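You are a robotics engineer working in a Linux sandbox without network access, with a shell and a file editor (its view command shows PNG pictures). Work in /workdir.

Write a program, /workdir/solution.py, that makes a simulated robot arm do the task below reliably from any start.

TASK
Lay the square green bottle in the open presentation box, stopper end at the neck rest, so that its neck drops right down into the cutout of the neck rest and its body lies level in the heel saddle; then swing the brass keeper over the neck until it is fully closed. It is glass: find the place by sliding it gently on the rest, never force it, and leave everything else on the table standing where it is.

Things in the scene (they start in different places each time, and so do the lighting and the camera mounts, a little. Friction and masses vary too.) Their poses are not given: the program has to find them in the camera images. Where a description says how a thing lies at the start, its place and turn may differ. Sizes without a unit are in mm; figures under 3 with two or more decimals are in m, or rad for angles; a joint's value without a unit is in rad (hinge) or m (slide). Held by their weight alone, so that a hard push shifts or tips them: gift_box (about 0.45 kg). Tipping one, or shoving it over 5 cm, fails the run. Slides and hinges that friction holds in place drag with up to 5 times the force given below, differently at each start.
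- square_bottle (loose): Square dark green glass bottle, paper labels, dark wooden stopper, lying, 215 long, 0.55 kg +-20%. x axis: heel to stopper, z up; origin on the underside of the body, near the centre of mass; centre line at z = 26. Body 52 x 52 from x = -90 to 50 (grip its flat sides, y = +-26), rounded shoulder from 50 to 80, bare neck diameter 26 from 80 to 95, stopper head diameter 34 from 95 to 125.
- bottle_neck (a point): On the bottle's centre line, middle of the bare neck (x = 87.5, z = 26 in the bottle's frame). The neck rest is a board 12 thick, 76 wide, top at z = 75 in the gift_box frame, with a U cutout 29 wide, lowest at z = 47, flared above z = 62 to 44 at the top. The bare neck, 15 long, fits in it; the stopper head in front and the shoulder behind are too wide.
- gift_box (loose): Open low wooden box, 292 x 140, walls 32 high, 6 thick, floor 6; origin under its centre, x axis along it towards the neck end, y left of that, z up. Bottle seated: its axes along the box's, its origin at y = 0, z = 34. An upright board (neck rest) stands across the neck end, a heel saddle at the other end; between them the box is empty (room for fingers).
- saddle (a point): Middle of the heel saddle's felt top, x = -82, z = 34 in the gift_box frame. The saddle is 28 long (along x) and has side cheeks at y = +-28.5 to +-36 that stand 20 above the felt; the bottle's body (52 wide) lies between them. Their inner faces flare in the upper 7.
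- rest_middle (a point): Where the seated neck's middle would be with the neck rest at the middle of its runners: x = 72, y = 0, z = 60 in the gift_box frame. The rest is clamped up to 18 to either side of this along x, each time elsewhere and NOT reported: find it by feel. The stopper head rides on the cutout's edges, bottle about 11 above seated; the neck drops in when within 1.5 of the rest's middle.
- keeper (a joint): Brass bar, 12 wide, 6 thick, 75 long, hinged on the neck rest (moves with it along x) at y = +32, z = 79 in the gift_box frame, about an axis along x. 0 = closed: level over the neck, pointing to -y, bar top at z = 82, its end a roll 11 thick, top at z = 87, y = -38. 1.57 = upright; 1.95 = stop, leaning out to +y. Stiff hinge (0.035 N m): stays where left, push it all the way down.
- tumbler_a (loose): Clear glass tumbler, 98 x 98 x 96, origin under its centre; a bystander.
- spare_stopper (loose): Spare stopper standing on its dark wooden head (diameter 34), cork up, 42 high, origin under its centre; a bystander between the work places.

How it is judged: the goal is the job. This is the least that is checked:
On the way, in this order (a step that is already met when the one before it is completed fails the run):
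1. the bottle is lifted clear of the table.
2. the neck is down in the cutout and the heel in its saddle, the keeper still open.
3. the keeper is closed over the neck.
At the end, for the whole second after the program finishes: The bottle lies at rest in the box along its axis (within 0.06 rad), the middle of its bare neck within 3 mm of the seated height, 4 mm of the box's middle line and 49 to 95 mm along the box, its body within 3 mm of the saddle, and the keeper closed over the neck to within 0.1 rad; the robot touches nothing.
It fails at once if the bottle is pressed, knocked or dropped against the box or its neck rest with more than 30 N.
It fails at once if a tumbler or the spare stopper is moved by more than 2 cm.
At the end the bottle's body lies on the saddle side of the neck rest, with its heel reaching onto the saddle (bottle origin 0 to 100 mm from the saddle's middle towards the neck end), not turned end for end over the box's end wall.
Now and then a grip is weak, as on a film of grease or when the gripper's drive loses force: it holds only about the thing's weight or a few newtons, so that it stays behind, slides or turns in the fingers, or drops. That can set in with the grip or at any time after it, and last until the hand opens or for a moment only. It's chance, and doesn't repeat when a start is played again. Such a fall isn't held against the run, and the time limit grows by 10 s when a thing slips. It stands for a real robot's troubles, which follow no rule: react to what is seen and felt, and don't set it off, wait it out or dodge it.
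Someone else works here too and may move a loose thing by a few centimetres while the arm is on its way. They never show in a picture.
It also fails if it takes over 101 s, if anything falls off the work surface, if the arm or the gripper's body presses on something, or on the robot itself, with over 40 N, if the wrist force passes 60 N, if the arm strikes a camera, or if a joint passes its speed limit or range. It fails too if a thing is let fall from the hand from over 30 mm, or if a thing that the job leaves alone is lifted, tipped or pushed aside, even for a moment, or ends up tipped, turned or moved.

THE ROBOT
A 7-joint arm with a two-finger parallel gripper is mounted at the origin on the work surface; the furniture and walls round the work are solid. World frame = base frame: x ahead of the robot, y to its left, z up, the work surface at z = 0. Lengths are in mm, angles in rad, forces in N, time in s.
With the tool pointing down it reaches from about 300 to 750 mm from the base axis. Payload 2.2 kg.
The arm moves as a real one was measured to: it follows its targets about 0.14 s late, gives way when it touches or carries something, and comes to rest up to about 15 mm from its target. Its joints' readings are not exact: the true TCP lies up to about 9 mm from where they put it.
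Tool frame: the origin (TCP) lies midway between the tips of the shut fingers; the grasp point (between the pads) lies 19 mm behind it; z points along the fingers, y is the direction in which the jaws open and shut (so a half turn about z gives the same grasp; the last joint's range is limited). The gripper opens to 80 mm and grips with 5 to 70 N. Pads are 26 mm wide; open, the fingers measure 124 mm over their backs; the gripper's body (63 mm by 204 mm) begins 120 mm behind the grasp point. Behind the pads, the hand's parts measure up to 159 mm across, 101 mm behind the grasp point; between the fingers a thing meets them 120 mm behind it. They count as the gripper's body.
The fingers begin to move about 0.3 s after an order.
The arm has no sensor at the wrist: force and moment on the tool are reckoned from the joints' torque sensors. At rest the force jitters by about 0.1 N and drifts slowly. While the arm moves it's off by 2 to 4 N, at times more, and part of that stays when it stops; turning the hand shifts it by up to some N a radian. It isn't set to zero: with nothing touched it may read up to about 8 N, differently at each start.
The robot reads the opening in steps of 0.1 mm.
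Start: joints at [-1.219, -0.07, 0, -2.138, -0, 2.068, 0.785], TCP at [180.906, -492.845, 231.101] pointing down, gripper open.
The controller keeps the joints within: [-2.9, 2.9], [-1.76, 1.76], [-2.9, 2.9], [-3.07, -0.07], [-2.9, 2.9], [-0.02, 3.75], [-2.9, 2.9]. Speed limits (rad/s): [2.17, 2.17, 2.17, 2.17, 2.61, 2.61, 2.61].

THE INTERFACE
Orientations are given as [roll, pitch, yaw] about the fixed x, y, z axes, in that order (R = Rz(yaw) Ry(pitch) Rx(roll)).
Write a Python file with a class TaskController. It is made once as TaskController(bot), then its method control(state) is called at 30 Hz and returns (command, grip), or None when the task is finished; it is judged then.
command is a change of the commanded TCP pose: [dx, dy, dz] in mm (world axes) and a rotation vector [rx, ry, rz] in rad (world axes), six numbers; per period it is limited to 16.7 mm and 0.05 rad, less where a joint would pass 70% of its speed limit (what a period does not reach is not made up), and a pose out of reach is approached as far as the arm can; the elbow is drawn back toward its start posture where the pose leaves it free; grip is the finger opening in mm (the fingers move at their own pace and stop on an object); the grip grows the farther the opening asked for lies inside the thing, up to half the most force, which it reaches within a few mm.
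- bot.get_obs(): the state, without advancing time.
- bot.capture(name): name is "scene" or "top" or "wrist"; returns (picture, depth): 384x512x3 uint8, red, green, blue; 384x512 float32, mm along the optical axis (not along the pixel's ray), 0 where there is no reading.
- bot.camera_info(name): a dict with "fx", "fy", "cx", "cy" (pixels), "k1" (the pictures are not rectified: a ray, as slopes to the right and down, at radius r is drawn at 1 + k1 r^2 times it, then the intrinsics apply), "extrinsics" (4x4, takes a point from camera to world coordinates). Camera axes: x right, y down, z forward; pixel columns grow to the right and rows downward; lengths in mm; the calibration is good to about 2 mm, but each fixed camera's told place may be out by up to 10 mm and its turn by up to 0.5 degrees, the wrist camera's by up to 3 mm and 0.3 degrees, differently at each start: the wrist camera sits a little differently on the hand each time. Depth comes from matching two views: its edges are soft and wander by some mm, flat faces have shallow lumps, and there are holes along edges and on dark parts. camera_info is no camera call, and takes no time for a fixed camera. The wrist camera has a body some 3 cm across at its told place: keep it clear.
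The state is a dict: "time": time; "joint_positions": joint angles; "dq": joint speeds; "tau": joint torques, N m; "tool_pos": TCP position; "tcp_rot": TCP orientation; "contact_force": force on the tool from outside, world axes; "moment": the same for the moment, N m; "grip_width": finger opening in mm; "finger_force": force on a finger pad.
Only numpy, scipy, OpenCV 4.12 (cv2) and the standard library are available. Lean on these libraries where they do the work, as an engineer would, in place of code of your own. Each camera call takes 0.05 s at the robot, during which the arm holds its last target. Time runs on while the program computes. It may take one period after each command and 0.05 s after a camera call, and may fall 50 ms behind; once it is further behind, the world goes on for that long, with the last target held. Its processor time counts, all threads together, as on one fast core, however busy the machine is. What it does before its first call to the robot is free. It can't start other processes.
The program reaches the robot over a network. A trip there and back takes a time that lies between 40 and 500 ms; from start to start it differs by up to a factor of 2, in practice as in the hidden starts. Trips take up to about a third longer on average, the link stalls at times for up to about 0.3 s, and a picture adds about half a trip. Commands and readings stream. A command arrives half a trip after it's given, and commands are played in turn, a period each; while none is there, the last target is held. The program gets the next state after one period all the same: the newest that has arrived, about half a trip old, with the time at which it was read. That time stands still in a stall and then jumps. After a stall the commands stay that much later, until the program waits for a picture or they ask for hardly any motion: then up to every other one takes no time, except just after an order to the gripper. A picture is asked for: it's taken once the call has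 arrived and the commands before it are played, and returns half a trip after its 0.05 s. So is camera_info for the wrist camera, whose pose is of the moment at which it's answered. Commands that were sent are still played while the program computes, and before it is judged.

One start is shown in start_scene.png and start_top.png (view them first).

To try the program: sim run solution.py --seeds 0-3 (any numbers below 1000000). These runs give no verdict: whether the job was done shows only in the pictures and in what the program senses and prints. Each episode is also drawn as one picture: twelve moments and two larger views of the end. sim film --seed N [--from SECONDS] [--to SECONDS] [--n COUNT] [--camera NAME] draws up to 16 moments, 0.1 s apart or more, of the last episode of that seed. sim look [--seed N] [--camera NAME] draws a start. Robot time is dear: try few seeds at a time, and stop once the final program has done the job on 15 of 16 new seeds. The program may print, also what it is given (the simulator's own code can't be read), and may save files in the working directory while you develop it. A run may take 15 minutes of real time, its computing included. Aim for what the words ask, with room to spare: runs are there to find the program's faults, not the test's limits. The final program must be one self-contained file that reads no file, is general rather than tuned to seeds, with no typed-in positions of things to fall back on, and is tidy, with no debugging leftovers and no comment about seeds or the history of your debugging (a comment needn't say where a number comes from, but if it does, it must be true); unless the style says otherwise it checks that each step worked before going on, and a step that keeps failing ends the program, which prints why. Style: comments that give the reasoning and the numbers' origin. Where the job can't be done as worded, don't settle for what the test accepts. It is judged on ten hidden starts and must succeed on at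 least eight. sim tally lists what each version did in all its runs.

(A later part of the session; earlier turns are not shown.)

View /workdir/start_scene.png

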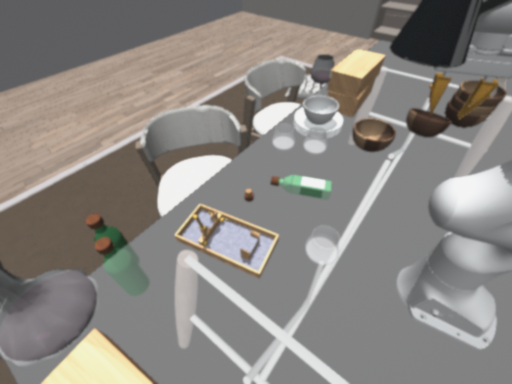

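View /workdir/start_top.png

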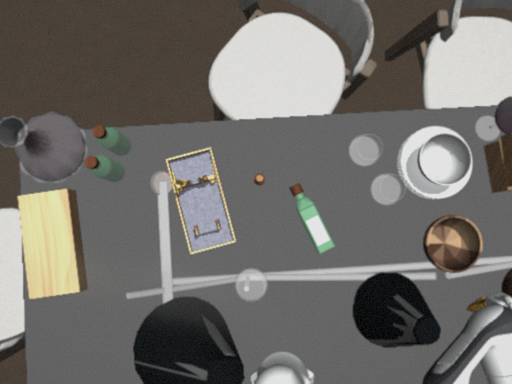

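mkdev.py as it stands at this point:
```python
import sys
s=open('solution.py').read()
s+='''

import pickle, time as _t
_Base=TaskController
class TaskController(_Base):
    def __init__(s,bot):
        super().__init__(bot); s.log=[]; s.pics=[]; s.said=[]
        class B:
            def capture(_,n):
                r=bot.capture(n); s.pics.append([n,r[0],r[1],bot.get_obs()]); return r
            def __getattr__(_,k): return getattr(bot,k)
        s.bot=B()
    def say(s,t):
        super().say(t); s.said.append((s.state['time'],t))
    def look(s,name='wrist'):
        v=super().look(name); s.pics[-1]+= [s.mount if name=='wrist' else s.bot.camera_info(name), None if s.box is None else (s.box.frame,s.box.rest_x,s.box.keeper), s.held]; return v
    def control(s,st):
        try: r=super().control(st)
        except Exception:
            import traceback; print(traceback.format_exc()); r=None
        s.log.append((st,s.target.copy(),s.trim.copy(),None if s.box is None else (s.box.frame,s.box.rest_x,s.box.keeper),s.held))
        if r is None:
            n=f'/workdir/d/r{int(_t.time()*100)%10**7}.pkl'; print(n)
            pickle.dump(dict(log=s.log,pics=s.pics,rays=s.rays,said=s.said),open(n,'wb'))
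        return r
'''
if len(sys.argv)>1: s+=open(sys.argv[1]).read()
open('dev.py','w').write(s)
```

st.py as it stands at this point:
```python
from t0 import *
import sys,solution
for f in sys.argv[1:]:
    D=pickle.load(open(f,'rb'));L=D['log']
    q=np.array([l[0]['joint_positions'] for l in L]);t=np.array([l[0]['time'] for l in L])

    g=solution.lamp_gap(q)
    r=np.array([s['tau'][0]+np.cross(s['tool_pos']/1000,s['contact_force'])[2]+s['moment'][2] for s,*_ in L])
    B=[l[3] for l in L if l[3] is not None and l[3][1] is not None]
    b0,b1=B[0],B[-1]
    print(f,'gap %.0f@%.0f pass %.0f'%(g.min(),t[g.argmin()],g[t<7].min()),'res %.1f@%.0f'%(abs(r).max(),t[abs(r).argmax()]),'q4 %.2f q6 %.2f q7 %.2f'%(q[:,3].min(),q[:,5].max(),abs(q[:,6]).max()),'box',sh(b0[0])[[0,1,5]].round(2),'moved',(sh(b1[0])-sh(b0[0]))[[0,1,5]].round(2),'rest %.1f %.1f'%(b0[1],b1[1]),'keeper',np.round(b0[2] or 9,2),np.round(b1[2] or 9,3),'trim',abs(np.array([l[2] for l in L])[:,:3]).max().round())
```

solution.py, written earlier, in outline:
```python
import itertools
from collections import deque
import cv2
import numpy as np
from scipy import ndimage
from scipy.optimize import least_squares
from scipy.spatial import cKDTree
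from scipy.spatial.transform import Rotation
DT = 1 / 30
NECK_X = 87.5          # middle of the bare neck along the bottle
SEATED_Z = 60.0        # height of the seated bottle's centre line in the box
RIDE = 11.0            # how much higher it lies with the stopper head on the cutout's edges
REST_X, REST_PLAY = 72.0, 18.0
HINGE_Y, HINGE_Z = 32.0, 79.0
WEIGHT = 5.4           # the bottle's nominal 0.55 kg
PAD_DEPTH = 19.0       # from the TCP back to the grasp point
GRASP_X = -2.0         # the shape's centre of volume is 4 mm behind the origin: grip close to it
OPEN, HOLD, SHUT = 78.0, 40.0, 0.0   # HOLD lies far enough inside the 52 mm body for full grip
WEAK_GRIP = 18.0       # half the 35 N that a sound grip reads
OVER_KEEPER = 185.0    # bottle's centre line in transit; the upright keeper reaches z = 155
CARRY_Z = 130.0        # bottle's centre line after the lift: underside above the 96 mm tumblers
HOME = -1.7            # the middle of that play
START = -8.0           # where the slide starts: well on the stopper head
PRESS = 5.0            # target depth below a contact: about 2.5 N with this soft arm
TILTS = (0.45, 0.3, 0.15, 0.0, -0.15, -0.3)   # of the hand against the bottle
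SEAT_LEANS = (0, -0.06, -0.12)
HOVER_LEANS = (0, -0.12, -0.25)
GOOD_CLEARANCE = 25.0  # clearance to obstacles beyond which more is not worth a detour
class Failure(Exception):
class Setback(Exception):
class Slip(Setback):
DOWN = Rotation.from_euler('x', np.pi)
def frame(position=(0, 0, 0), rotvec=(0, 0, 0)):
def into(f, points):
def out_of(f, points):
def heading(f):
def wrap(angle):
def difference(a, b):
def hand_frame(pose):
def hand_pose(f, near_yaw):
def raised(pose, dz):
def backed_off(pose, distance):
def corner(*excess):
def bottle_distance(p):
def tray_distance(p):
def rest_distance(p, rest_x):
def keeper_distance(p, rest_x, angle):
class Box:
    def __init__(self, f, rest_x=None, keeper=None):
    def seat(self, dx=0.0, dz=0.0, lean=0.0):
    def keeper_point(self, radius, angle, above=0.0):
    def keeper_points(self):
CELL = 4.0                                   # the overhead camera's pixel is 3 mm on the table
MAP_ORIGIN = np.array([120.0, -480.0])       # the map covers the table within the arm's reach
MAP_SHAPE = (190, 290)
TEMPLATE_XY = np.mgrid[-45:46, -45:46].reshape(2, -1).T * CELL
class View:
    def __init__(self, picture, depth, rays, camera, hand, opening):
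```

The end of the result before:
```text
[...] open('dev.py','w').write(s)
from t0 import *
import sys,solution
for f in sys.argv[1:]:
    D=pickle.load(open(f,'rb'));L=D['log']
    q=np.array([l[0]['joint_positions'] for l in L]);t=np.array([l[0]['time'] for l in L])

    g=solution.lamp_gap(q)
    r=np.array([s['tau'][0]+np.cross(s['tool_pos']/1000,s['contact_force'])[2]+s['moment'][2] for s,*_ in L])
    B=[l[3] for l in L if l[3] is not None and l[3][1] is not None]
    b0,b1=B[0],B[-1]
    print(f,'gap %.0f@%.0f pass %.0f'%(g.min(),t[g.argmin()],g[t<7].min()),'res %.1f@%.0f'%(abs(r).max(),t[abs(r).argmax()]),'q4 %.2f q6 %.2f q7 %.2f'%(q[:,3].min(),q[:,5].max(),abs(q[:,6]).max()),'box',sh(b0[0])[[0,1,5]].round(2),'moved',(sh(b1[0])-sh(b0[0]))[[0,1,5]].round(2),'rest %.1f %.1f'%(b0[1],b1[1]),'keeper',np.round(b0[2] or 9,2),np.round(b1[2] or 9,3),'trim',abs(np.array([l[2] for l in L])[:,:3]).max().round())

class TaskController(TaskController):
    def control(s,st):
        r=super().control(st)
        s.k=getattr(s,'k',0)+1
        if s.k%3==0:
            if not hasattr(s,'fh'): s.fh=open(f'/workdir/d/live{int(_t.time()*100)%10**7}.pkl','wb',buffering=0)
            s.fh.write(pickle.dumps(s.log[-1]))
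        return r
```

```bash
cd /workdir && python3 mkdev.py && sim run dev.py --seeds 146,111,108,135,30,14 > o.txt 2>&1; cat o.txt; python3 st.py $(grep -o 'd/r.*pkl' o.txt)
```

```text
seed 146: ran (41.44 s, 1.38 s of it while the program computed)
  peaks (forces smoothed over 0.04 s; joint_speed as a share of its limit): {'wrist_N': 7.61, 'joint_speed': 0.48}
  printed:
    [ 18.6 s] the bottle is lifted
    [ 25.3 s] laying the bottle in: the arm touched something
    [ 28.2 s] laying the bottle in: the arm touched something
    [ 31.2 s] laying the bottle in: the arm touched something
    [ 34.1 s] laying the bottle in: the arm touched something
    [ 37.0 s] laying the bottle in: the arm touched something
    [ 40.0 s] laying the bottle in: the arm touched something
    [ 40.0 s] giving up: laying the bottle in failed 6 times
    /workdir/d/r2509132.pkl
seed 111: ran (46.17 s, 2.08 s of it while the program computed)
  peaks (forces smoothed over 0.04 s; joint_speed as a share of its limit): {'wrist_N': 8.31, 'joint_speed': 0.46}
  printed:
    [ 17.5 s] the bottle is lifted
    [ 33.9 s] the bottle is seated
    [ 44.6 s] done: the bottle is seated and the keeper closed
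    /workdir/d/r2510219.pkl
seed 108: ran (51.94 s, 2.02 s of it while the program computed)
  peaks (forces smoothed over 0.04 s; joint_speed as a share of its limit): {'wrist_N': 9.54, 'joint_speed': 0.45}; upsets: ['square_bottle was moved 27 mm at 10.7 s']
  printed:
    [ 20.1 s] the bottle is lifted
    [ 39.1 s] the bottle is seated
    [ 50.4 s] done: the bottle is seated and the keeper closed
    /workdir/d/r2511923.pkl
seed 135: ran (47.55 s, 2.1 s of it while the program computed)
  peaks (forces smoothed over 0.04 s; joint_speed as a share of its limit): {'wrist_N': 10.47, 'joint_speed': 0.48}
  printed:
    [ 18.5 s] the bottle is lifted
    [ 36.4 s] the bottle is seated
    [ 46.0 s] done: the bottle is seated and the keeper closed
    /workdir/d/r2511332.pkl
seed 30: ran (48.3 s, 2.29 s of it while the program computed)
  peaks (forces smoothed over 0.04 s; joint_speed as a share of its limit): {'wrist_N': 7.91, 'joint_speed': 0.49}
  printed:
    [ 18.5 s] the bottle is lifted
    [ 37.1 s] the bottle is seated
    [ 46.7 s] done: the bottle is seated and the keeper closed
    /workdir/d/r2515343.pkl
seed 14: ran (19.01 s, 2.88 s of it while the program computed)
  peaks (forces smoothed over 0.04 s; joint_speed as a share of its limit): {'wrist_N': 1.67, 'joint_speed': 0.45}
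  printed:
    [ 12.2 s] laying the bottle in: there is no posture in which the arm can get there
    [ 13.4 s] laying the bottle in: there is no posture in which the arm can get there
    [ 14.3 s] laying the bottle in: there is no posture in which the arm can get there
    [ 15.3 s] laying the bottle in: there is no posture in which the arm can get there
    [ 16.3 s] laying the bottle in: there is no posture in which the arm can get there
    [ 17.3 s] laying the bottle in: there is no posture in which the arm can get there
    [ 17.3 s] giving up: laying the bottle in failed 6 times
    /workdir/d/r2512904.pkl
seed 14 drawn, picture: /workdir/pics/film_38_14.png
seed 30 drawn, picture: /workdir/pics/film_38_30.png
seed 108 drawn, picture: /workdir/pics/film_38_108.png
seed 111 drawn, picture: /workdir/pics/film_38_111.png
seed 135 drawn, picture: /workdir/pics/film_38_135.png
seed 146 drawn, picture: /workdir/pics/film_38_146.png
6 run
d/r2509132.pkl gap -9@31 pass 25 res 3.2@26 q4 -2.92 q6 3.11 q7 1.81 box [ 499.56 -172.48   -0.09] moved [-0.99 -0.16 -0.  ] rest 56.0 56.0 keeper 1.89 1.91 trim 7.0
d/r2510219.pkl gap 15@31 pass 27 res 3.1@25 q4 -2.92 q6 2.67 q7 1.81 box [ 596.54 -174.85    0.08] moved [-1.67 -2.35 -0.01] rest 60.5 60.5 keeper 1.73 0.005 trim 6.0
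d/r2511923.pkl gap 16@33 pass 27 res 2.9@1 q4 -2.92 q6 2.67 q7 2.73 box [ 576.76 -162.83   -0.08] moved [-1.86 -2.84 -0.01] rest 76.0 76.0 keeper 1.78 0.005 trim 5.0
d/r2511332.pkl gap 16@9 pass 26 res 2.8@1 q4 -2.92 q6 2.79 q7 1.81 box [ 486.29 -155.52    0.24] moved [0.5  0.04 0.  ] rest 74.5 74.5 keeper 1.78 -0.01 trim 10.0
d/r2515343.pkl gap 13@31 pass 24 res 2.9@1 q4 -2.92 q6 2.73 q7 1.81 box [ 493.47 -170.64    0.05] moved [-0.92 -0.54 -0.  ] rest 74.5 74.5 keeper 1.68 -0.01 trim 6.0
d/r2512904.pkl gap 15@12 pass 20 res 2.9@1 q4 -2.92 q6 2.88 q7 2.53 box [601.14 164.99   0.18] moved [0. 0. 0.] rest 74.0 74.0 keeper 1.85 1.85 trim 1.0
```

```bash
cd /workdir && cat tr2.py an20.py t0.py; cat > an30.py <<'EOF'
from t0 import *
import solution as S,sys
D=pickle.load(open(sys.argv[1],'rb'));L=D['log']
t0,t1,k=float(sys.argv[2]),float(sys.argv[3]),int(sys.argv[4])
np.set_printoptions(linewidth=220,suppress=True,precision=2)
for s,tg,*_ in L[::k]:
    if t0<=s['time']<=t1:
        q=np.array([s['joint_positions']])
        a,ua=S.postures(tg[None]);b,ub=S.postures(tg[None],S.ELBOW_UPRIGHT)
        r=s['tau'][0]+np.cross(s['tool_pos']/1000,s['contact_force'])[2]+s['moment'][2]
        print('%.1f'%s['time'],tg,'q',q[0],'gap %.0f | %.0f %.0f'%(S.lamp_gap(q)[0],S.lamp_gap(a)[0],S.lamp_gap(b)[0]),'q3 %.2f %.2f q5 %.2f %.2f'%(a[0,2],b[0,2],a[0,4],b[0,4]),'r %.1f'%r)
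EOF
python3 an30.py d/r2509132.pkl 18 32 8
```

```text
from t0 import *
import sys
np.set_printoptions(suppress=True,linewidth=220,precision=2,floatmode='fixed')
D=pickle.load(open(sys.argv[1],'rb'));a,b,n=float(sys.argv[2]),float(sys.argv[3]),int(sys.argv[4])
for st,tg,tr,bx,held in D['log'][::n]:
    if a<=st['time']<=b: print('%.1f'%st['time'],tg[:3].astype(int),tg[3:],'e',((hand_pose(hf(st),tg[3])-tg)*[1,1,1,1e3,1e3,1e3]).astype(int),'tr',(tr*[1,1,1,1e3,1e3,1e3]).astype(int),'q',st['joint_positions'],'vmax',abs(st['dq']).argmax(),'%.2f'%abs(st['dq']).max(), int(arm_clearance(tg[None])[0]))
from t0 import *
import solution,time
R_=[]
for f in sorted(glob.glob('d/r24*.pkl')):
    L=pickle.load(open(f,'rb'))['log'];q=np.array([l[0]['joint_positions'] for l in L]);tg=np.array([l[1] for l in L])
    R_.append((q[240::10],tg[232::10][:len(q[240::10])]))
q=np.vstack([r[0] for r in R_]);F=forward(q)[-1];tg=np.vstack([r[1] for r in R_]);P=np.array([hand_pose(f,t[3]) for f,t in zip(F,tg)])
true=lamp_gap(q);m=(true<30)&(P[:,1]<0);g=arm_clearance(P);print(np.percentile((g-true)[m&(g>-400)],[1,10,50,90,99]),(g<-400).mean())
print(P[g<-400][:10],q[g<-400][:10])
c=TaskController(None)
for y in(-140,-178):
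 for x in(460,500,540,580,630):
  for yaw in(-.25,0,.25):
    c.box=Box(frame([x,y,0],[0,0,yaw]),60);t=time.time();k=np.argmin(c.tilt_penalties());t=time.time()-t;held=np.linalg.inv(grasp_frame(TILTS[k]))
    l1=c.best_lean(held,(0,33),SEAT_LEANS)[0];l2=c.best_lean(held,(125,),HOVER_LEANS)[0]
    P=np.array([c.holding(c.box.seat(0,0,l1),held),c.holding(c.box.seat(-8,33,l1),held),c.holding(c.box.seat(-8,79,(l1+l2)/2),held),c.holding(c.box.seat(-8,125,l2),held)])
    print(x,y,yaw,TILTS[k],l1,l2,arm_clearance(P).round(),arm_clearance(backed_off(P[0],60)[None]).round(),round(t,2))
from solution import *
import pickle,glob,time
np.set_printoptions(suppress=True,linewidth=200,precision=3)
def rays(info):
    m=np.array([[info['fx'],0,info['cx']],[0,info['fy'],info['cy']],[0,0,1]]);px=np.indices((384,512))[::-1].reshape(2,-1).T.astype(np.float32)
    s=cv2.undistortPoints(px[:,None],m,np.array([info['k1'],0,0,0]))[:,0];return np.c_[s,np.ones(len(s))].reshape(384,512,3)
def hf(st):return frame(st['tool_pos'],Rotation.from_euler('xyz',st['tcp_rot']).as_rotvec())
def mk(im,d,i,st):return View(im,d,rays(i),i['extrinsics'],hf(st),st['grip_width'])
def sh(f):return None if f is None else np.r_[f[:3,3],Rotation.from_matrix(f[:3,:3]).as_euler('xyz')]
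if __name__=='__main__':
  for f in sorted(glob.glob('d/p0*'))[::-1]:
    o=pickle.load(open(f,'rb'));t=time.process_time();v=mk(*o['top'],o['st']);v.level();box=spot_box(v);b=spot_bottle(v);c=standing_things(v,box,b);print(sh(box.frame),sh(b),len(c),time.process_time()-t)
    v=mk(*o['scene'],o['st']);v.level();print(sh(spot_bottle(v)))
  for p in pickle.load(open('d/p1.pkl','rb'))[1]:
    t=time.process_time();r=refine_box(mk(*p),box);print(sh(r.frame),r.rest_x,r.keeper,sh(r.seat()),time.process_time()-t)
  for p in pickle.load(open('d/p2.pkl','rb'))[1]:
    t=time.process_time();v=mk(*p);print(sh(refine_bottle(v,b)),time.process_time()-t,sh(spot_bottle(v)))
  w=np.array([[180.9,-492.8,231,-1.219,0,0]]+[[r*np.cos(b),r*np.sin(b),z,b,ro,t] for r,b,z,ro,t in UNDER_THE_LAMP])
  P=np.concatenate([np.linspace(a,b,5) for a,b in zip(w[:-1],w[1:])]);print(arm_clearance(P).round());print(postures(w)[0])
18.1 [461.05 312.58  36.07   1.38  -0.01   0.45] q [ 0.47  0.24  0.09 -2.4   1.03  2.8  -1.01] gap 44 | 41 44 q3 0.22 0.00 q5 0.98 1.05 r -1.5
18.8 [461.05 312.58  36.87   1.38  -0.01   0.45] q [ 0.46  0.24  0.09 -2.4   1.03  2.79 -1.01] gap 43 | 41 43 q3 0.21 0.00 q5 0.98 1.05 r -1.2
19.0 [461.05 312.58  72.07   1.38  -0.01   0.45] q [ 0.46  0.24  0.09 -2.4   1.02  2.79 -1.01] gap 43 | 39 39 q3 0.12 0.00 q5 0.89 0.91 r -1.0
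19.3 [461.05 312.58 114.37   1.38  -0.01   0.45] q [ 0.46  0.19  0.08 -2.4   0.91  2.76 -0.9 ] gap 40 | 37 37 q3 0.03 0.00 q5 0.77 0.77 r -1.2
19.6 [461.96 305.95 118.36   1.35  -0.02   0.45] q [ 0.46  0.07  0.06 -2.41  0.79  2.67 -0.76] gap 39 | 36 36 q3 0.02 0.00 q5 0.77 0.77 r -1.1
19.8 [467.74 264.   126.54   1.13  -0.05   0.45] q [ 0.46  0.02  0.05 -2.45  0.77  2.67 -0.73] gap 35 | 36 36 q3 -0.06 0.00 q5 0.75 0.76 r -0.8
20.1 [473.3  223.68 134.4    0.92  -0.09   0.45] q [ 0.45 -0.02  0.04 -2.54  0.77  2.8  -0.6 ] gap 38 | 42 41 q3 -0.15 -0.00 q5 0.58 0.64 r -1.5
20.4 [477.19 195.49 139.9    0.78  -0.11   0.45] q [ 0.42 -0.12  0.05 -2.65  0.68  2.92 -0.35] gap 40 | 48 45 q3 -0.16 -0.00 q5 0.31 0.43 r -1.3
20.6 [480.8  169.25 145.01   0.64  -0.14   0.46] q [ 0.33 -0.17  0.11 -2.72  0.55  2.98 -0.11] gap 43 | 52 51 q3 -0.04 -0.00 q5 0.06 0.10 r -1.6
20.9 [484.78 140.43 150.63   0.49  -0.16   0.46] q [ 0.2  -0.21  0.22 -2.77  0.4   3.02  0.12] gap 47 | 54 56 q3 0.12 0.00 q5 -0.17 -0.29 r -1.2
21.1 [489.16 108.61 156.83   0.33  -0.19   0.46] q [ 0.01 -0.25  0.37 -2.79  0.27  3.02  0.35] gap 50 | 53 57 q3 0.22 0.00 q5 -0.38 -0.59 r -1.2
21.4 [494.25  71.74 164.02   0.14  -0.22   0.46] q [-0.2  -0.31  0.54 -2.81  0.16  3.    0.58] gap 52 | 51 56 q3 0.23 0.00 q5 -0.60 -0.75 r -0.9
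21.7 [496.64  22.01 170.93  -0.05  -0.25   0.47] q [-0.39 -0.37  0.69 -2.8   0.08  2.95  0.79] gap 54 | 50 57 q3 0.20 0.00 q5 -0.70 -0.81 r -1.2
22.0 [487.84 -39.53 172.16  -0.08  -0.26   0.47] q [-0.58 -0.43  0.81 -2.76 -0.02  2.86  1.  ] gap 52 | 62 60 q3 0.24 0.00 q5 -0.61 -0.78 r -0.4
22.2 [ 476.82 -102.57  172.16   -0.08   -0.26    0.47] q [-0.62 -0.44  0.71 -2.8  -0.07  2.89  0.97] gap 52 | 44 30 q3 0.26 0.00 q5 -0.44 -0.70 r -0.1
22.5 [ 467.64 -155.1   172.16   -0.08   -0.26    0.47] q [-0.62 -0.44  0.52 -2.86 -0.1   2.95  0.82] gap 61 | 12 12 q3 0.22 0.01 q5 -0.30 -0.56 r 1.4
22.8 [ 465.71 -166.13  172.16   -0.08   -0.26    0.47] q [-0.62 -0.4   0.35 -2.87 -0.13  2.99  0.67] gap 12 | 2 2 q3 0.21 0.01 q5 -0.28 -0.52 r 1.9
23.0 [ 465.71 -166.13  172.16   -0.08   -0.26    0.47] q [-0.6  -0.38  0.29 -2.86 -0.13  2.99  0.63] gap -3 | 2 2 q3 0.21 0.01 q5 -0.28 -0.52 r 1.4
23.7 [ 465.98 -166.37  169.14   -0.08   -0.26    0.46] q [-0.59 -0.38  0.29 -2.86 -0.14  2.99  0.64] gap 1 | 4 4 q3 0.22 0.01 q5 -0.30 -0.55 r -0.2
24.0 [ 466.05 -166.25  163.96   -0.08   -0.25    0.46] q [-0.59 -0.37  0.29 -2.86 -0.15  2.99  0.66] gap 3 | 2 2 q3 0.21 0.01 q5 -0.27 -0.52 r -1.1
24.3 [ 466.31 -165.57  139.73   -0.08   -0.18    0.46] q [-0.59 -0.36  0.29 -2.86 -0.16  3.    0.66] gap 4 | 2 2 q3 0.12 0.01 q5 -0.13 -0.28 r 1.5
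24.5 [ 462.32 -136.92  153.95   -0.08   -0.2     0.46] q [-0.5  -0.3   0.16 -2.86 -0.11  3.05  0.6 ] gap -5 | 18 18 q3 0.20 0.01 q5 -0.24 -0.49 r 1.5
24.8 [ 462.32 -136.92  153.95   -0.08   -0.2     0.46] q [-0.33 -0.22 -0.01 -2.86 -0.02  3.11  0.5 ] gap 8 | 18 18 q3 0.20 0.01 q5 -0.24 -0.49 r -1.3
25.1 [ 462.32 -136.92  153.95   -0.08   -0.2     0.46] q [-0.39 -0.24  0.1  -2.86 -0.04  3.1   0.56] gap 13 | 18 18 q3 0.20 0.01 q5 -0.24 -0.49 r -1.1
25.3 [ 462.47 -136.24  154.02   -0.08   -0.2     0.46] q [-0.45 -0.3   0.19 -2.87 -0.07  3.06  0.62] gap 13 | 19 19 q3 0.20 0.01 q5 -0.24 -0.49 r -1.4
25.6 [ 469.23 -106.29  157.34   -0.08   -0.21    0.46] q [-0.47 -0.31  0.2  -2.88 -0.08  3.06  0.63] gap 13 | 48 41 q3 0.24 0.01 q5 -0.33 -0.60 r -1.0
25.9 [482.82 -46.1  164.01  -0.08  -0.22   0.46] q [-0.49 -0.32  0.28 -2.88 -0.09  3.05  0.72] gap 30 | 65 56 q3 0.25 0.00 q5 -0.52 -0.72 r -2.8
26.1 [494.91   6.33 170.36  -0.08  -0.23   0.46] q [-0.51 -0.36  0.47 -2.84 -0.13  2.97  0.91] gap 59 | 53 60 q3 0.20 0.00 q5 -0.65 -0.76 r -1.1
26.4 [491.55 -18.74 172.45  -0.08  -0.24   0.46] q [-0.51 -0.36  0.63 -2.78 -0.16  2.9   1.08] gap 49 | 58 68 q3 0.22 0.00 q5 -0.61 -0.76 r -1.9
26.7 [480.63 -81.8  172.45  -0.08  -0.25   0.46] q [-0.52 -0.37  0.61 -2.78 -0.2   2.89  1.1 ] gap 48 | 49 37 q3 0.25 0.00 q5 -0.48 -0.70 r -1.6
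26.9 [ 470.18 -142.12  172.45   -0.08   -0.26    0.46] q [-0.52 -0.37  0.44 -2.83 -0.22  2.96  0.95] gap 59 | 25 25 q3 0.23 0.01 q5 -0.34 -0.60 r -0.3
27.2 [ 465.98 -166.35  172.45   -0.08   -0.26    0.46] q [-0.52 -0.37  0.26 -2.86 -0.24  3.    0.79] gap 21 | 3 3 q3 0.21 0.01 q5 -0.29 -0.53 r -0.2
27.5 [ 459.34 -141.08  167.88   -0.08   -0.24    0.46] q [-0.52 -0.36  0.17 -2.86 -0.25  3.01  0.7 ] gap -7 | 21 21 q3 0.22 0.01 q5 -0.29 -0.56 r 0.3
27.7 [ 459.34 -141.08  167.88   -0.08   -0.24    0.46] q [-0.52 -0.34  0.19 -2.85 -0.25  3.01  0.71] gap -1 | 21 21 q3 0.22 0.01 q5 -0.29 -0.56 r 1.4
28.0 [ 459.34 -141.08  167.88   -0.08   -0.24    0.46] q [-0.51 -0.35  0.21 -2.87 -0.25  3.01  0.75] gap 12 | 21 21 q3 0.22 0.01 q5 -0.29 -0.56 r 0.8
28.3 [ 459.51 -140.37  167.9    -0.08   -0.24    0.46] q [-0.51 -0.36  0.21 -2.87 -0.25  3.01  0.75] gap 12 | 21 21 q3 0.22 0.01 q5 -0.30 -0.56 r 0.5
28.5 [ 466.81 -109.66  168.72   -0.08   -0.25    0.46] q [-0.51 -0.36  0.21 -2.87 -0.25  3.01  0.75] gap 13 | 46 32 q3 0.25 0.00 q5 -0.39 -0.66 r 0.7
28.8 [481.3  -48.67 170.35  -0.08  -0.25   0.46] q [-0.51 -0.36  0.28 -2.87 -0.25  3.01  0.82] gap 36 | 65 55 q3 0.25 0.00 q5 -0.57 -0.77 r 0.6
29.1 [494.44   5.5  171.9   -0.08  -0.26   0.46] q [-0.51 -0.38  0.46 -2.84 -0.25  2.95  1.  ] gap 59 | 52 59 q3 0.20 0.00 q5 -0.70 -0.80 r -0.5
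29.3 [491.96 -16.4  172.45  -0.08  -0.26   0.46] q [-0.51 -0.38  0.59 -2.79 -0.26  2.89  1.13] gap 50 | 56 66 q3 0.22 0.00 q5 -0.66 -0.80 r -1.2
29.6 [481.03 -79.46 172.45  -0.08  -0.26   0.46] q [-0.51 -0.38  0.64 -2.77 -0.29  2.87  1.2 ] gap 47 | 50 38 q3 0.25 0.00 q5 -0.52 -0.74 r -1.1
29.9 [ 470.47 -140.4   172.45   -0.08   -0.26    0.46] q [-0.51 -0.38  0.48 -2.81 -0.31  2.92  1.07] gap 55 | 28 25 q3 0.24 0.01 q5 -0.36 -0.61 r 1.2
30.1 [ 465.98 -166.34  172.45   -0.08   -0.26    0.46] q [-0.51 -0.38  0.29 -2.85 -0.31  2.98  0.89] gap 40 | 3 3 q3 0.21 0.01 q5 -0.29 -0.53 r 1.5
30.4 [ 458.94 -142.01  167.91   -0.09   -0.25    0.47] q [-0.51 -0.36  0.15 -2.86 -0.31  3.01  0.76] gap -5 | 22 22 q3 0.23 0.01 q5 -0.30 -0.59 r 1.6
30.7 [ 458.94 -142.01  167.91   -0.09   -0.25    0.47] q [-0.5  -0.33  0.13 -2.84 -0.31  3.01  0.74] gap -8 | 22 22 q3 0.23 0.01 q5 -0.30 -0.59 r 1.0
30.9 [ 458.94 -142.01  167.91   -0.09   -0.25    0.47] q [-0.5  -0.33  0.17 -2.85 -0.31  3.01  0.79] gap 9 | 22 22 q3 0.23 0.01 q5 -0.30 -0.59 r 1.0
31.2 [ 458.94 -142.01  167.91   -0.09   -0.25    0.47] q [-0.49 -0.35  0.18 -2.87 -0.31  3.01  0.8 ] gap 14 | 22 22 q3 0.23 0.01 q5 -0.30 -0.59 r 0.7
31.5 [ 464.98 -116.73  168.58   -0.09   -0.25    0.47] q [-0.49 -0.36  0.18 -2.88 -0.31  3.01  0.8 ] gap 13 | 46 31 q3 0.26 0.01 q5 -0.38 -0.66 r 0.4
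31.7 [479.24 -56.99 170.16  -0.08  -0.25   0.47] q [-0.49 -0.36  0.24 -2.88 -0.31  3.01  0.86] gap 32 | 61 50 q3 0.26 0.00 q5 -0.56 -0.77 r 0.5
32.0 [493.31   1.47 171.75  -0.08  -0.26   0.46] q [-0.49 -0.37  0.41 -2.85 -0.31  2.96  1.02] gap 62 | 53 61 q3 0.21 0.00 q5 -0.69 -0.81 r 0.1
```

```bash
cd /workdir && cat > an31.py <<'EOF'
from t0 import *
import solution as S,sys
np.set_printoptions(linewidth=220,suppress=True,precision=2)
D=pickle.load(open(sys.argv[1],'rb'))
c=TaskController(None)
bx=[l[3] for l in D['log'] if l[3] is not None and l[3][1] is not None][0]
c.box=Box(*bx);print(sh(c.box.frame),bx[1:])
print('tilt pen',c.tilt_penalties())
for tilt in TILTS:
    held=np.linalg.inv(grasp_frame(tilt))
    print('tilt',tilt)
    for dz in (0,33,79,125):
        P=np.array([c.holding(c.box.seat(-8,dz,l),held) for l in (0,-.06,-.12,-.18,-.25,-.35)])
        a,ua=postures(P);b,ub=postures(P,ELBOW_UPRIGHT)
        print('  dz',dz,lamp_gap(a).round(),lamp_gap(b).round(),ua*1,ub*1,'q6',a[:,5],'q4',a[:,3].min().round(2))
EOF
python3 an31.py d/r2509132.pkl
```

View /workdir/pics/film_38_146.png

```text
[ 499.56 -172.48    1.34   -0.01   -0.01   -0.09] (np.float64(56.0), np.float64(1.8949999999999998))
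tilt pen [ 0.    5.17 39.91 28.15 17.08  6.22]
tilt 0.45
  dz 0 [ 24.  34.  -2. -54. -40. -20.] [ 24.  31.  -2. -51. -38. -20.] [1 0 0 0 1 1] [1 0 0 0 1 1] q6 [3.1  3.16 3.4  3.15 3.08 2.97] q4 -2.83
  dz 33 [40. 20. 21. 40. -8.  4.] [41. 45. 17. 40. -8.  4.] [1 0 0 0 1 1] [1 0 0 0 1 1] q6 [3.09 3.25 3.28 3.31 3.12 3.  ] q4 -2.85
  dz 79 [ 4.  5.  7. 14. 27. 47.] [ 4.  5.  7. 14. 27. 45.] [1 1 1 0 0 1] [1 1 1 0 1 1] q6 [3.03 3.08 3.12 3.14 3.17 3.03] q4 -2.86
  dz 125 [-42. -41. -37. -22.  -2.  27.] [-42. -41. -37. -22.  -2.  18.] [1 1 1 1 1 1] [1 1 1 1 1 1] q6 [2.88 2.92 2.95 2.97 2.99 3.  ] q4 -2.84
tilt 0.3
  dz 0 [  9.   6.  -7. -17. -18.  -9.] [ 10.   7.  -9. -19. -19. -10.] [1 1 1 1 1 1] [1 1 1 1 1 1] q6 [3.03 3.09 3.11 3.08 3.02 2.91] q4 -2.72
  dz 33 [25. 26. 23. 18. 15. 18.] [26. 26. 22. 17. 15. 18.] [1 1 1 1 1 1] [1 1 1 1 1 1] q6 [2.94 2.99 3.01 3.01 2.97 2.88] q4 -2.74
  dz 79 [-12.  -7.   3.  15.  32.  40.] [-12.  -7.   3.  15.  32.  38.] [1 1 1 1 1 1] [1 1 1 1 1 1] q6 [2.81 2.84 2.87 2.88 2.87 2.82] q4 -2.73
  dz 125 [-32. -22. -11.   2.   4.   7.] [-32. -22. -11.   1.   2.   3.] [1 1 1 1 1 1] [1 1 1 1 1 1] q6 [2.66 2.69 2.72 2.73 2.74 2.73] q4 -2.71
tilt 0.15
  dz 0 [-6. -4. -3. -3. -1.  5.] [-6. -4. -4. -4. -2.  4.] [1 1 1 1 1 1] [1 1 1 1 1 1] q6 [2.82 2.85 2.86 2.85 2.82 2.76] q4 -2.61
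  dz 33 [12. 15. 17. 19. 21. 25.] [12. 15. 17. 19. 21. 25.] [1 1 1 1 1 1] [1 1 1 1 1 1] q6 [2.72 2.75 2.77 2.76 2.75 2.69] q4 -2.61
  dz 79 [13. 20. 23. 25. 27. 32.] [13. 20. 23. 24. 26. 32.] [1 1 1 1 1 1] [1 1 1 1 1 1] q6 [2.59 2.62 2.63 2.64 2.63 2.6 ] q4 -2.6
  dz 125 [-26. -24. -20. -16.  -9.   4.] [-26. -24. -21. -16. -10.   2.] [1 1 1 1 1 1] [1 1 1 1 1 1] q6 [2.46 2.48 2.5  2.51 2.51 2.49] q4 -2.57
tilt 0.0
  dz 0 [-15.  -9.  -5.   0.   6.  15.] [-15. -10.  -5.  -1.   4.  13.] [1 1 1 1 1 1] [1 1 1 1 1 1] q6 [2.59 2.61 2.62 2.62 2.61 2.57] q4 -2.48
  dz 33 [-0.  5. 10. 15. 20. 28.] [-0.  5. 10. 15. 20. 28.] [1 1 1 1 1 1] [1 1 1 1 1 1] q6 [2.51 2.53 2.54 2.54 2.53 2.49] q4 -2.48
  dz 79 [ 9. 13. 17. 22. 29. 41.] [ 9. 13. 17. 22. 29. 41.] [1 1 1 1 1 1] [1 1 1 1 1 1] q6 [2.38 2.4  2.41 2.42 2.41 2.39] q4 -2.46
  dz 125 [-23. -17. -10.  -2.   8.  24.] [-23. -17. -10.  -3.   7.  23.] [1 1 1 1 1 1] [1 1 1 1 1 1] q6 [2.26 2.28 2.29 2.3  2.3  2.28] q4 -2.43
tilt -0.15
  dz 0 [-17. -10.  -3.   4.  13.  25.] [-18. -11.  -4.   2.   9.  21.] [1 1 1 1 1 1] [1 1 1 1 1 1] q6 [2.37 2.39 2.4  2.4  2.39 2.37] q4 -2.34
  dz 33 [-8. -0.  7. 13. 21. 32.] [-8. -1.  6. 12. 20. 30.] [1 1 1 1 1 1] [1 1 1 1 1 1] q6 [2.29 2.31 2.32 2.32 2.32 2.29] q4 -2.33
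  dz 79 [ 8. 15. 22. 28. 35. 40.] [ 8. 15. 22. 28. 35. 40.] [1 1 1 1 1 1] [1 1 1 1 1 1] q6 [2.18 2.2  2.21 2.21 2.21 2.19] q4 -2.31
  dz 125 [15. 19. 25. 32. 41. 46.] [15. 19. 25. 32. 41. 46.] [1 1 1 1 1 1] [1 1 1 1 1 1] q6 [2.07 2.08 2.09 2.1  2.1  2.09] q4 -2.27
tilt -0.3
  dz 0 [-10.  -2.   6.  14.  23.  37.] [-11.  -4.   3.  10.  18.  30.] [1 1 1 1 1 1] [1 1 1 1 1 1] q6 [2.16 2.18 2.18 2.19 2.18 2.17] q4 -2.18
  dz 33 [-5.  3. 11. 19. 28. 41.] [-5.  2.  9. 16. 25. 37.] [1 1 1 1 1 1] [1 1 1 1 1 1] q6 [2.09 2.1  2.11 2.11 2.11 2.1 ] q4 -2.17
  dz 79 [ 4. 12. 20. 27. 36. 40.] [ 4. 11. 19. 26. 35. 41.] [1 1 1 1 1 1] [1 1 1 1 1 1] q6 [1.99 2.   2.01 2.01 2.01 2.  ] q4 -2.15
  dz 125 [15. 23. 30. 38. 40. 38.] [14. 22. 30. 37. 40. 39.] [1 1 1 1 1 1] [1 1 1 1 1 1] q6 [1.88 1.89 1.9  1.91 1.91 1.9 ] q4 -2.11
```

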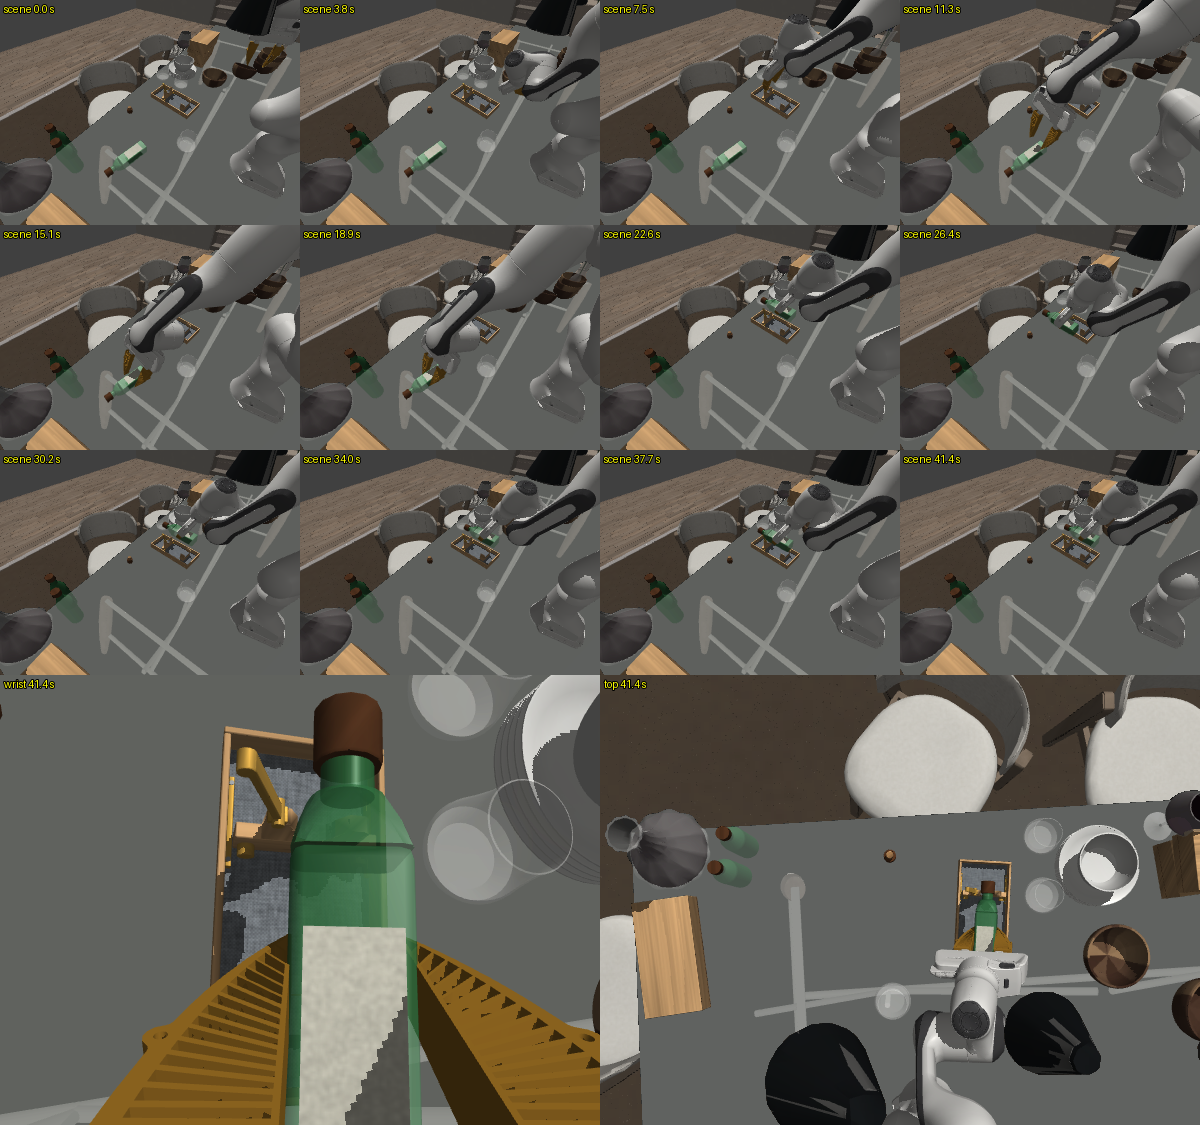

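```bash
cd /workdir && cat > an32.py <<'EOF'
from t0 import *
import solution as S,sys
np.set_printoptions(linewidth=220,suppress=True,precision=2)
for f in ['d/r2510219.pkl','d/r2511923.pkl','d/r2511332.pkl','d/r2515343.pkl']:
    D=pickle.load(open(f,'rb'));H=[l for l in D['log'] if l[4] is not None];print(f,H[-1][1])
D=pickle.load(open('d/r2512904.pkl','rb'))
print(D['said'],[(p[0],round(p[3]['time'],1)) for p in D['pics']])
def view(p):
    cam=hf(p[3])@p[4] if p[0]=='wrist' else np.array(p[4]['extrinsics'])
    v=View(p[1],p[2],D['rays'][p[0]],cam,hf(p[3]),p[3]['grip_width'])
    if p[0]!='wrist': v.level()
    return v
v=view(D['pics'][0]);c=TaskController(None);b=spot_bottle(v);c.box=spot_box(v);c.clutter=standing_things(v,c.box,b)
c.box=Box(*D['log'][-1][3]);print(sh(b))
for k in (2,3):
  v=view(D['pics'][k]);b2=refine_bottle(v,b);print(sh(b2))
  if b2 is None: b2=spot_bottle(v);b2=refine_bottle(v,b2);print(sh(b2))
seen=standing_things(v,c.box,b2);c.round_bottle=seen[np.linalg.norm(seen-b2[:3,3],axis=1)<250]
rows=[]
for ch in itertools.product(TILTS,(0,-.12,.12,-.24,.24,-.36,.36),(0,-.15,.15,-.3,.3,-.42,.42)):
    p=grasp_pose(b2,*ch);P=np.array([p,raised(p,25),backed_off(p,60),backed_off(p,115)])
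    a,ua=postures(P);u,uu=postures(P,ELBOW_UPRIGHT)
    sc=sphere_clearance(P,np.r_[HAND_SPHERES,finger_spheres(OPEN)],c.obstacles(True))
    rows.append((min(np.where(ua,lamp_gap(a),-99).min(),sc.min()+12),ch,lamp_gap(a).round(),lamp_gap(u).round(),ua*1,uu*1,sc.round(),a[:,5].max().round(2),a[0,2].round(2)))
rows.sort(key=lambda r:-r[0])
for r in rows[:25]:print(*r[1:])
print()
for r in [r for r in rows if abs(r[1][1])+abs(r[1][2])<.45][:12]:print(*r[1:])
pickle.dump((c.box,b2,c.clutter,c.round_bottle),open('d/s14.pkl','wb'))
EOF
python3 an32.py
```

```text
d/r2510219.pkl [ 560.69 -174.62   42.38    0.08   -0.13   -0.14]
d/r2511923.pkl [ 560.9  -163.4    38.43   -0.09   -0.12    0.02]
d/r2511332.pkl [ 463.97 -160.48   38.76    0.25   -0.12   -0.29]
d/r2515343.pkl [ 467.77 -170.12   42.9     0.04   -0.12   -0.28]
[(12.25, 'laying the bottle in: there is no posture in which the arm can get there'), (13.3833, 'laying the bottle in: there is no posture in which the arm can get there'), (14.3333, 'laying the bottle in: there is no posture in which the arm can get there'), (15.2583, 'laying the bottle in: there is no posture in which the arm can get there'), (16.325, 'laying the bottle in: there is no posture in which the arm can get there'), (17.2583, 'laying the bottle in: there is no posture in which the arm can get there'), (17.2583, 'giving up: laying the bottle in failed 6 times')] [('top', 0.1), ('wrist', 7.4), ('wrist', 12.2), ('wrist', 13.4), ('wrist', 14.3), ('wrist', 15.3), ('wrist', 16.3), ('wrist', 17.3)]
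[ 668.   -152.     26.      0.      0.05   -2.83]
[ 675.12 -163.64   29.91    0.      0.01   -2.87]
[ 675.27 -163.1    29.96    0.      0.01   -2.87]
(-0.3, 0.36, -0.15) [37. 39. 45. 44.] [-14.  -5.  17.  37.] [1 1 1 1] [1 1 1 1] [33. 38. 44. 44.] 2.98 -0.38
(-0.3, 0.36, -0.3) [37. 38. 51. 49.] [-10.  -0.  23.  48.] [1 1 1 1] [1 1 1 1] [31. 35. 44. 44.] 2.88 -0.37
(-0.3, 0.36, -0.42) [34. 36. 52. 53.] [-9.  2. 26. 52.] [1 1 1 1] [1 1 1 1] [30. 34. 44. 44.] 2.79 -0.34
(-0.3, 0.36, 0) [29. 32. 35. 31.] [-14.  -8.   9.  23.] [1 1 1 1] [1 1 1 1] [35. 42. 44. 44.] 3.06 -0.33
(-0.15, 0.36, 0) [21. 26. 42. 52.] [-11.  -1.  21.  50.] [1 1 1 1] [1 1 1 1] [36. 41. 44. 44.] 2.79 -0.26
(-0.15, 0.36, -0.15) [21. 25. 42. 58.] [-11.  -1.  23.  50.] [1 1 1 1] [1 1 1 1] [32. 37. 44. 44.] 2.7 -0.25
(-0.15, 0.36, -0.3) [20. 24. 39. 59.] [-12.  -2.  19.  47.] [1 1 1 1] [1 1 1 1] [30. 35. 44. 44.] 2.61 -0.24
(-0.15, 0.36, 0.15) [19. 24. 39. 48.] [-12.  -4.  18.  41.] [1 1 1 1] [1 1 1 1] [40. 44. 44. 44.] 2.87 -0.25
(-0.3, 0.24, -0.42) [18. 23. 38. 51.] [-12.  -4.  18.  45.] [1 1 1 1] [1 1 1 1] [30. 31. 44. 44.] 2.84 -0.25
(-0.15, 0.36, -0.42) [18. 22. 37. 54.] [-13.  -4.  16.  40.] [1 1 1 1] [1 1 1 1] [30. 35. 44. 44.] 2.53 -0.23
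(0.0, 0.36, 0.15) [16. 20. 37. 57.] [-13.  -3.  19.  46.] [1 1 1 1] [1 1 1 1] [40. 44. 44. 44.] 2.62 -0.22
(-0.3, 0.24, -0.3) [15. 21. 35. 43.] [-14.  -6.  15.  36.] [1 1 1 1] [1 1 1 1] [29. 32. 44. 44.] 2.89 -0.23
(0.0, 0.36, 0) [14. 18. 33. 51.] [-14.  -6.  14.  39.] [1 1 1 1] [1 1 1 1] [35. 40. 44. 44.] 2.53 -0.21
(0.15, 0.36, 0.15) [13. 17. 29. 43.] [-16. -10.   7.  26.] [1 1 1 1] [1 1 1 1] [38. 43. 44. 44.] 2.38 -0.21
(0.0, 0.36, -0.15) [11. 16. 29. 45.] [-16.  -9.   9.  30.] [1 1 1 1] [1 1 1 1] [31. 37. 44. 44.] 2.44 -0.2
(0.3, 0.36, 0.15) [10. 13. 24. 34.] [-20. -15.  -3.  10.] [1 1 1 1] [1 1 1 1] [37. 43. 44. 44.] 2.13 -0.22
(0.15, 0.36, 0) [ 8. 12. 23. 36.] [-20. -14.   1.  17.] [1 1 1 1] [1 1 1 1] [33. 39. 44. 44.] 2.28 -0.2
(-0.3, 0.24, -0.15) [ 8. 14. 29. 32.] [-15.  -7.  12.  26.] [1 1 1 1] [1 1 1 1] [30. 35. 44. 44.] 2.94 -0.18
(0.0, 0.36, -0.3) [ 8. 12. 24. 38.] [-19. -12.   3.  21.] [1 1 1 1] [1 1 1 1] [30. 35. 44. 44.] 2.35 -0.19
(0.0, 0.36, -0.42) [ 4.  8. 19. 31.] [-22. -15.  -2.  14.] [1 1 1 1] [1 1 1 1] [30. 36. 44. 44.] 2.28 -0.18
(0.3, 0.36, 0) [ 4.  5. 13. 21.] [-23. -21. -10.   0.] [1 1 1 1] [1 1 1 1] [32. 39. 44. 44.] 2.02 -0.2
(-0.15, 0.24, -0.3) [ 3.  9. 27. 47.] [-17.  -7.  14.  38.] [1 1 1 1] [1 1 1 1] [29. 31. 44. 44.] 2.62 -0.16
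(-0.15, 0.24, -0.42) [ 3.  9. 25. 46.] [-18.  -9.  12.  37.] [1 1 1 1] [1 1 1 1] [30. 31. 44. 44.] 2.57 -0.16
(0.15, 0.36, -0.15) [ 3.  6. 16. 26.] [-24. -18.  -6.   7.] [1 1 1 1] [1 1 1 1] [30. 37. 44. 44.] 2.18 -0.19
(-0.15, 0.24, -0.15) [ 2.  9. 27. 47.] [-16.  -6.  14.  39.] [1 1 1 1] [1 1 1 1] [30. 34. 44. 44.] 2.68 -0.15

(-0.3, 0.36, 0) [29. 32. 35. 31.] [-14.  -8.   9.  23.] [1 1 1 1] [1 1 1 1] [35. 42. 44. 44.] 3.06 -0.33
(-0.15, 0.36, 0) [21. 26. 42. 52.] [-11.  -1.  21.  50.] [1 1 1 1] [1 1 1 1] [36. 41. 44. 44.] 2.79 -0.26
(0.0, 0.36, 0) [14. 18. 33. 51.] [-14.  -6.  14.  39.] [1 1 1 1] [1 1 1 1] [35. 40. 44. 44.] 2.53 -0.21
(0.15, 0.36, 0) [ 8. 12. 23. 36.] [-20. -14.   1.  17.] [1 1 1 1] [1 1 1 1] [33. 39. 44. 44.] 2.28 -0.2
(-0.3, 0.24, -0.15) [ 8. 14. 29. 32.] [-15.  -7.  12.  26.] [1 1 1 1] [1 1 1 1] [30. 35. 44. 44.] 2.94 -0.18
(0.3, 0.36, 0) [ 4.  5. 13. 21.] [-23. -21. -10.   0.] [1 1 1 1] [1 1 1 1] [32. 39. 44. 44.] 2.02 -0.2
(-0.15, 0.24, -0.15) [ 2.  9. 27. 47.] [-16.  -6.  14.  39.] [1 1 1 1] [1 1 1 1] [30. 34. 44. 44.] 2.68 -0.15
(-0.15, 0.24, 0) [-0.  8. 24. 44.] [-15.  -6.  13.  38.] [1 1 1 1] [1 1 1 1] [33. 37. 44. 44.] 2.73 -0.13
(-0.3, 0.24, 0) [-3.  3. 19. 23.] [-16.  -8.  10.  19.] [1 1 1 1] [1 1 1 1] [33. 39. 44. 44.] 2.97 -0.1
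(0.0, 0.24, 0.15) [-4.  3. 19. 40.] [-21. -11.   8.  32.] [1 1 1 1] [1 1 1 1] [39. 41. 44. 44.] 2.54 -0.13
(0.0, 0.24, 0) [-5.  1. 16. 35.] [-22. -14.   4.  27.] [1 1 1 1] [1 1 1 1] [34. 36. 44. 44.] 2.48 -0.13
(0.15, 0.24, 0.15) [-6. -2.  9. 22.] [-27. -20.  -7.   9.] [1 1 1 1] [1 1 1 1] [39. 40. 44. 44.] 2.3 -0.15
```

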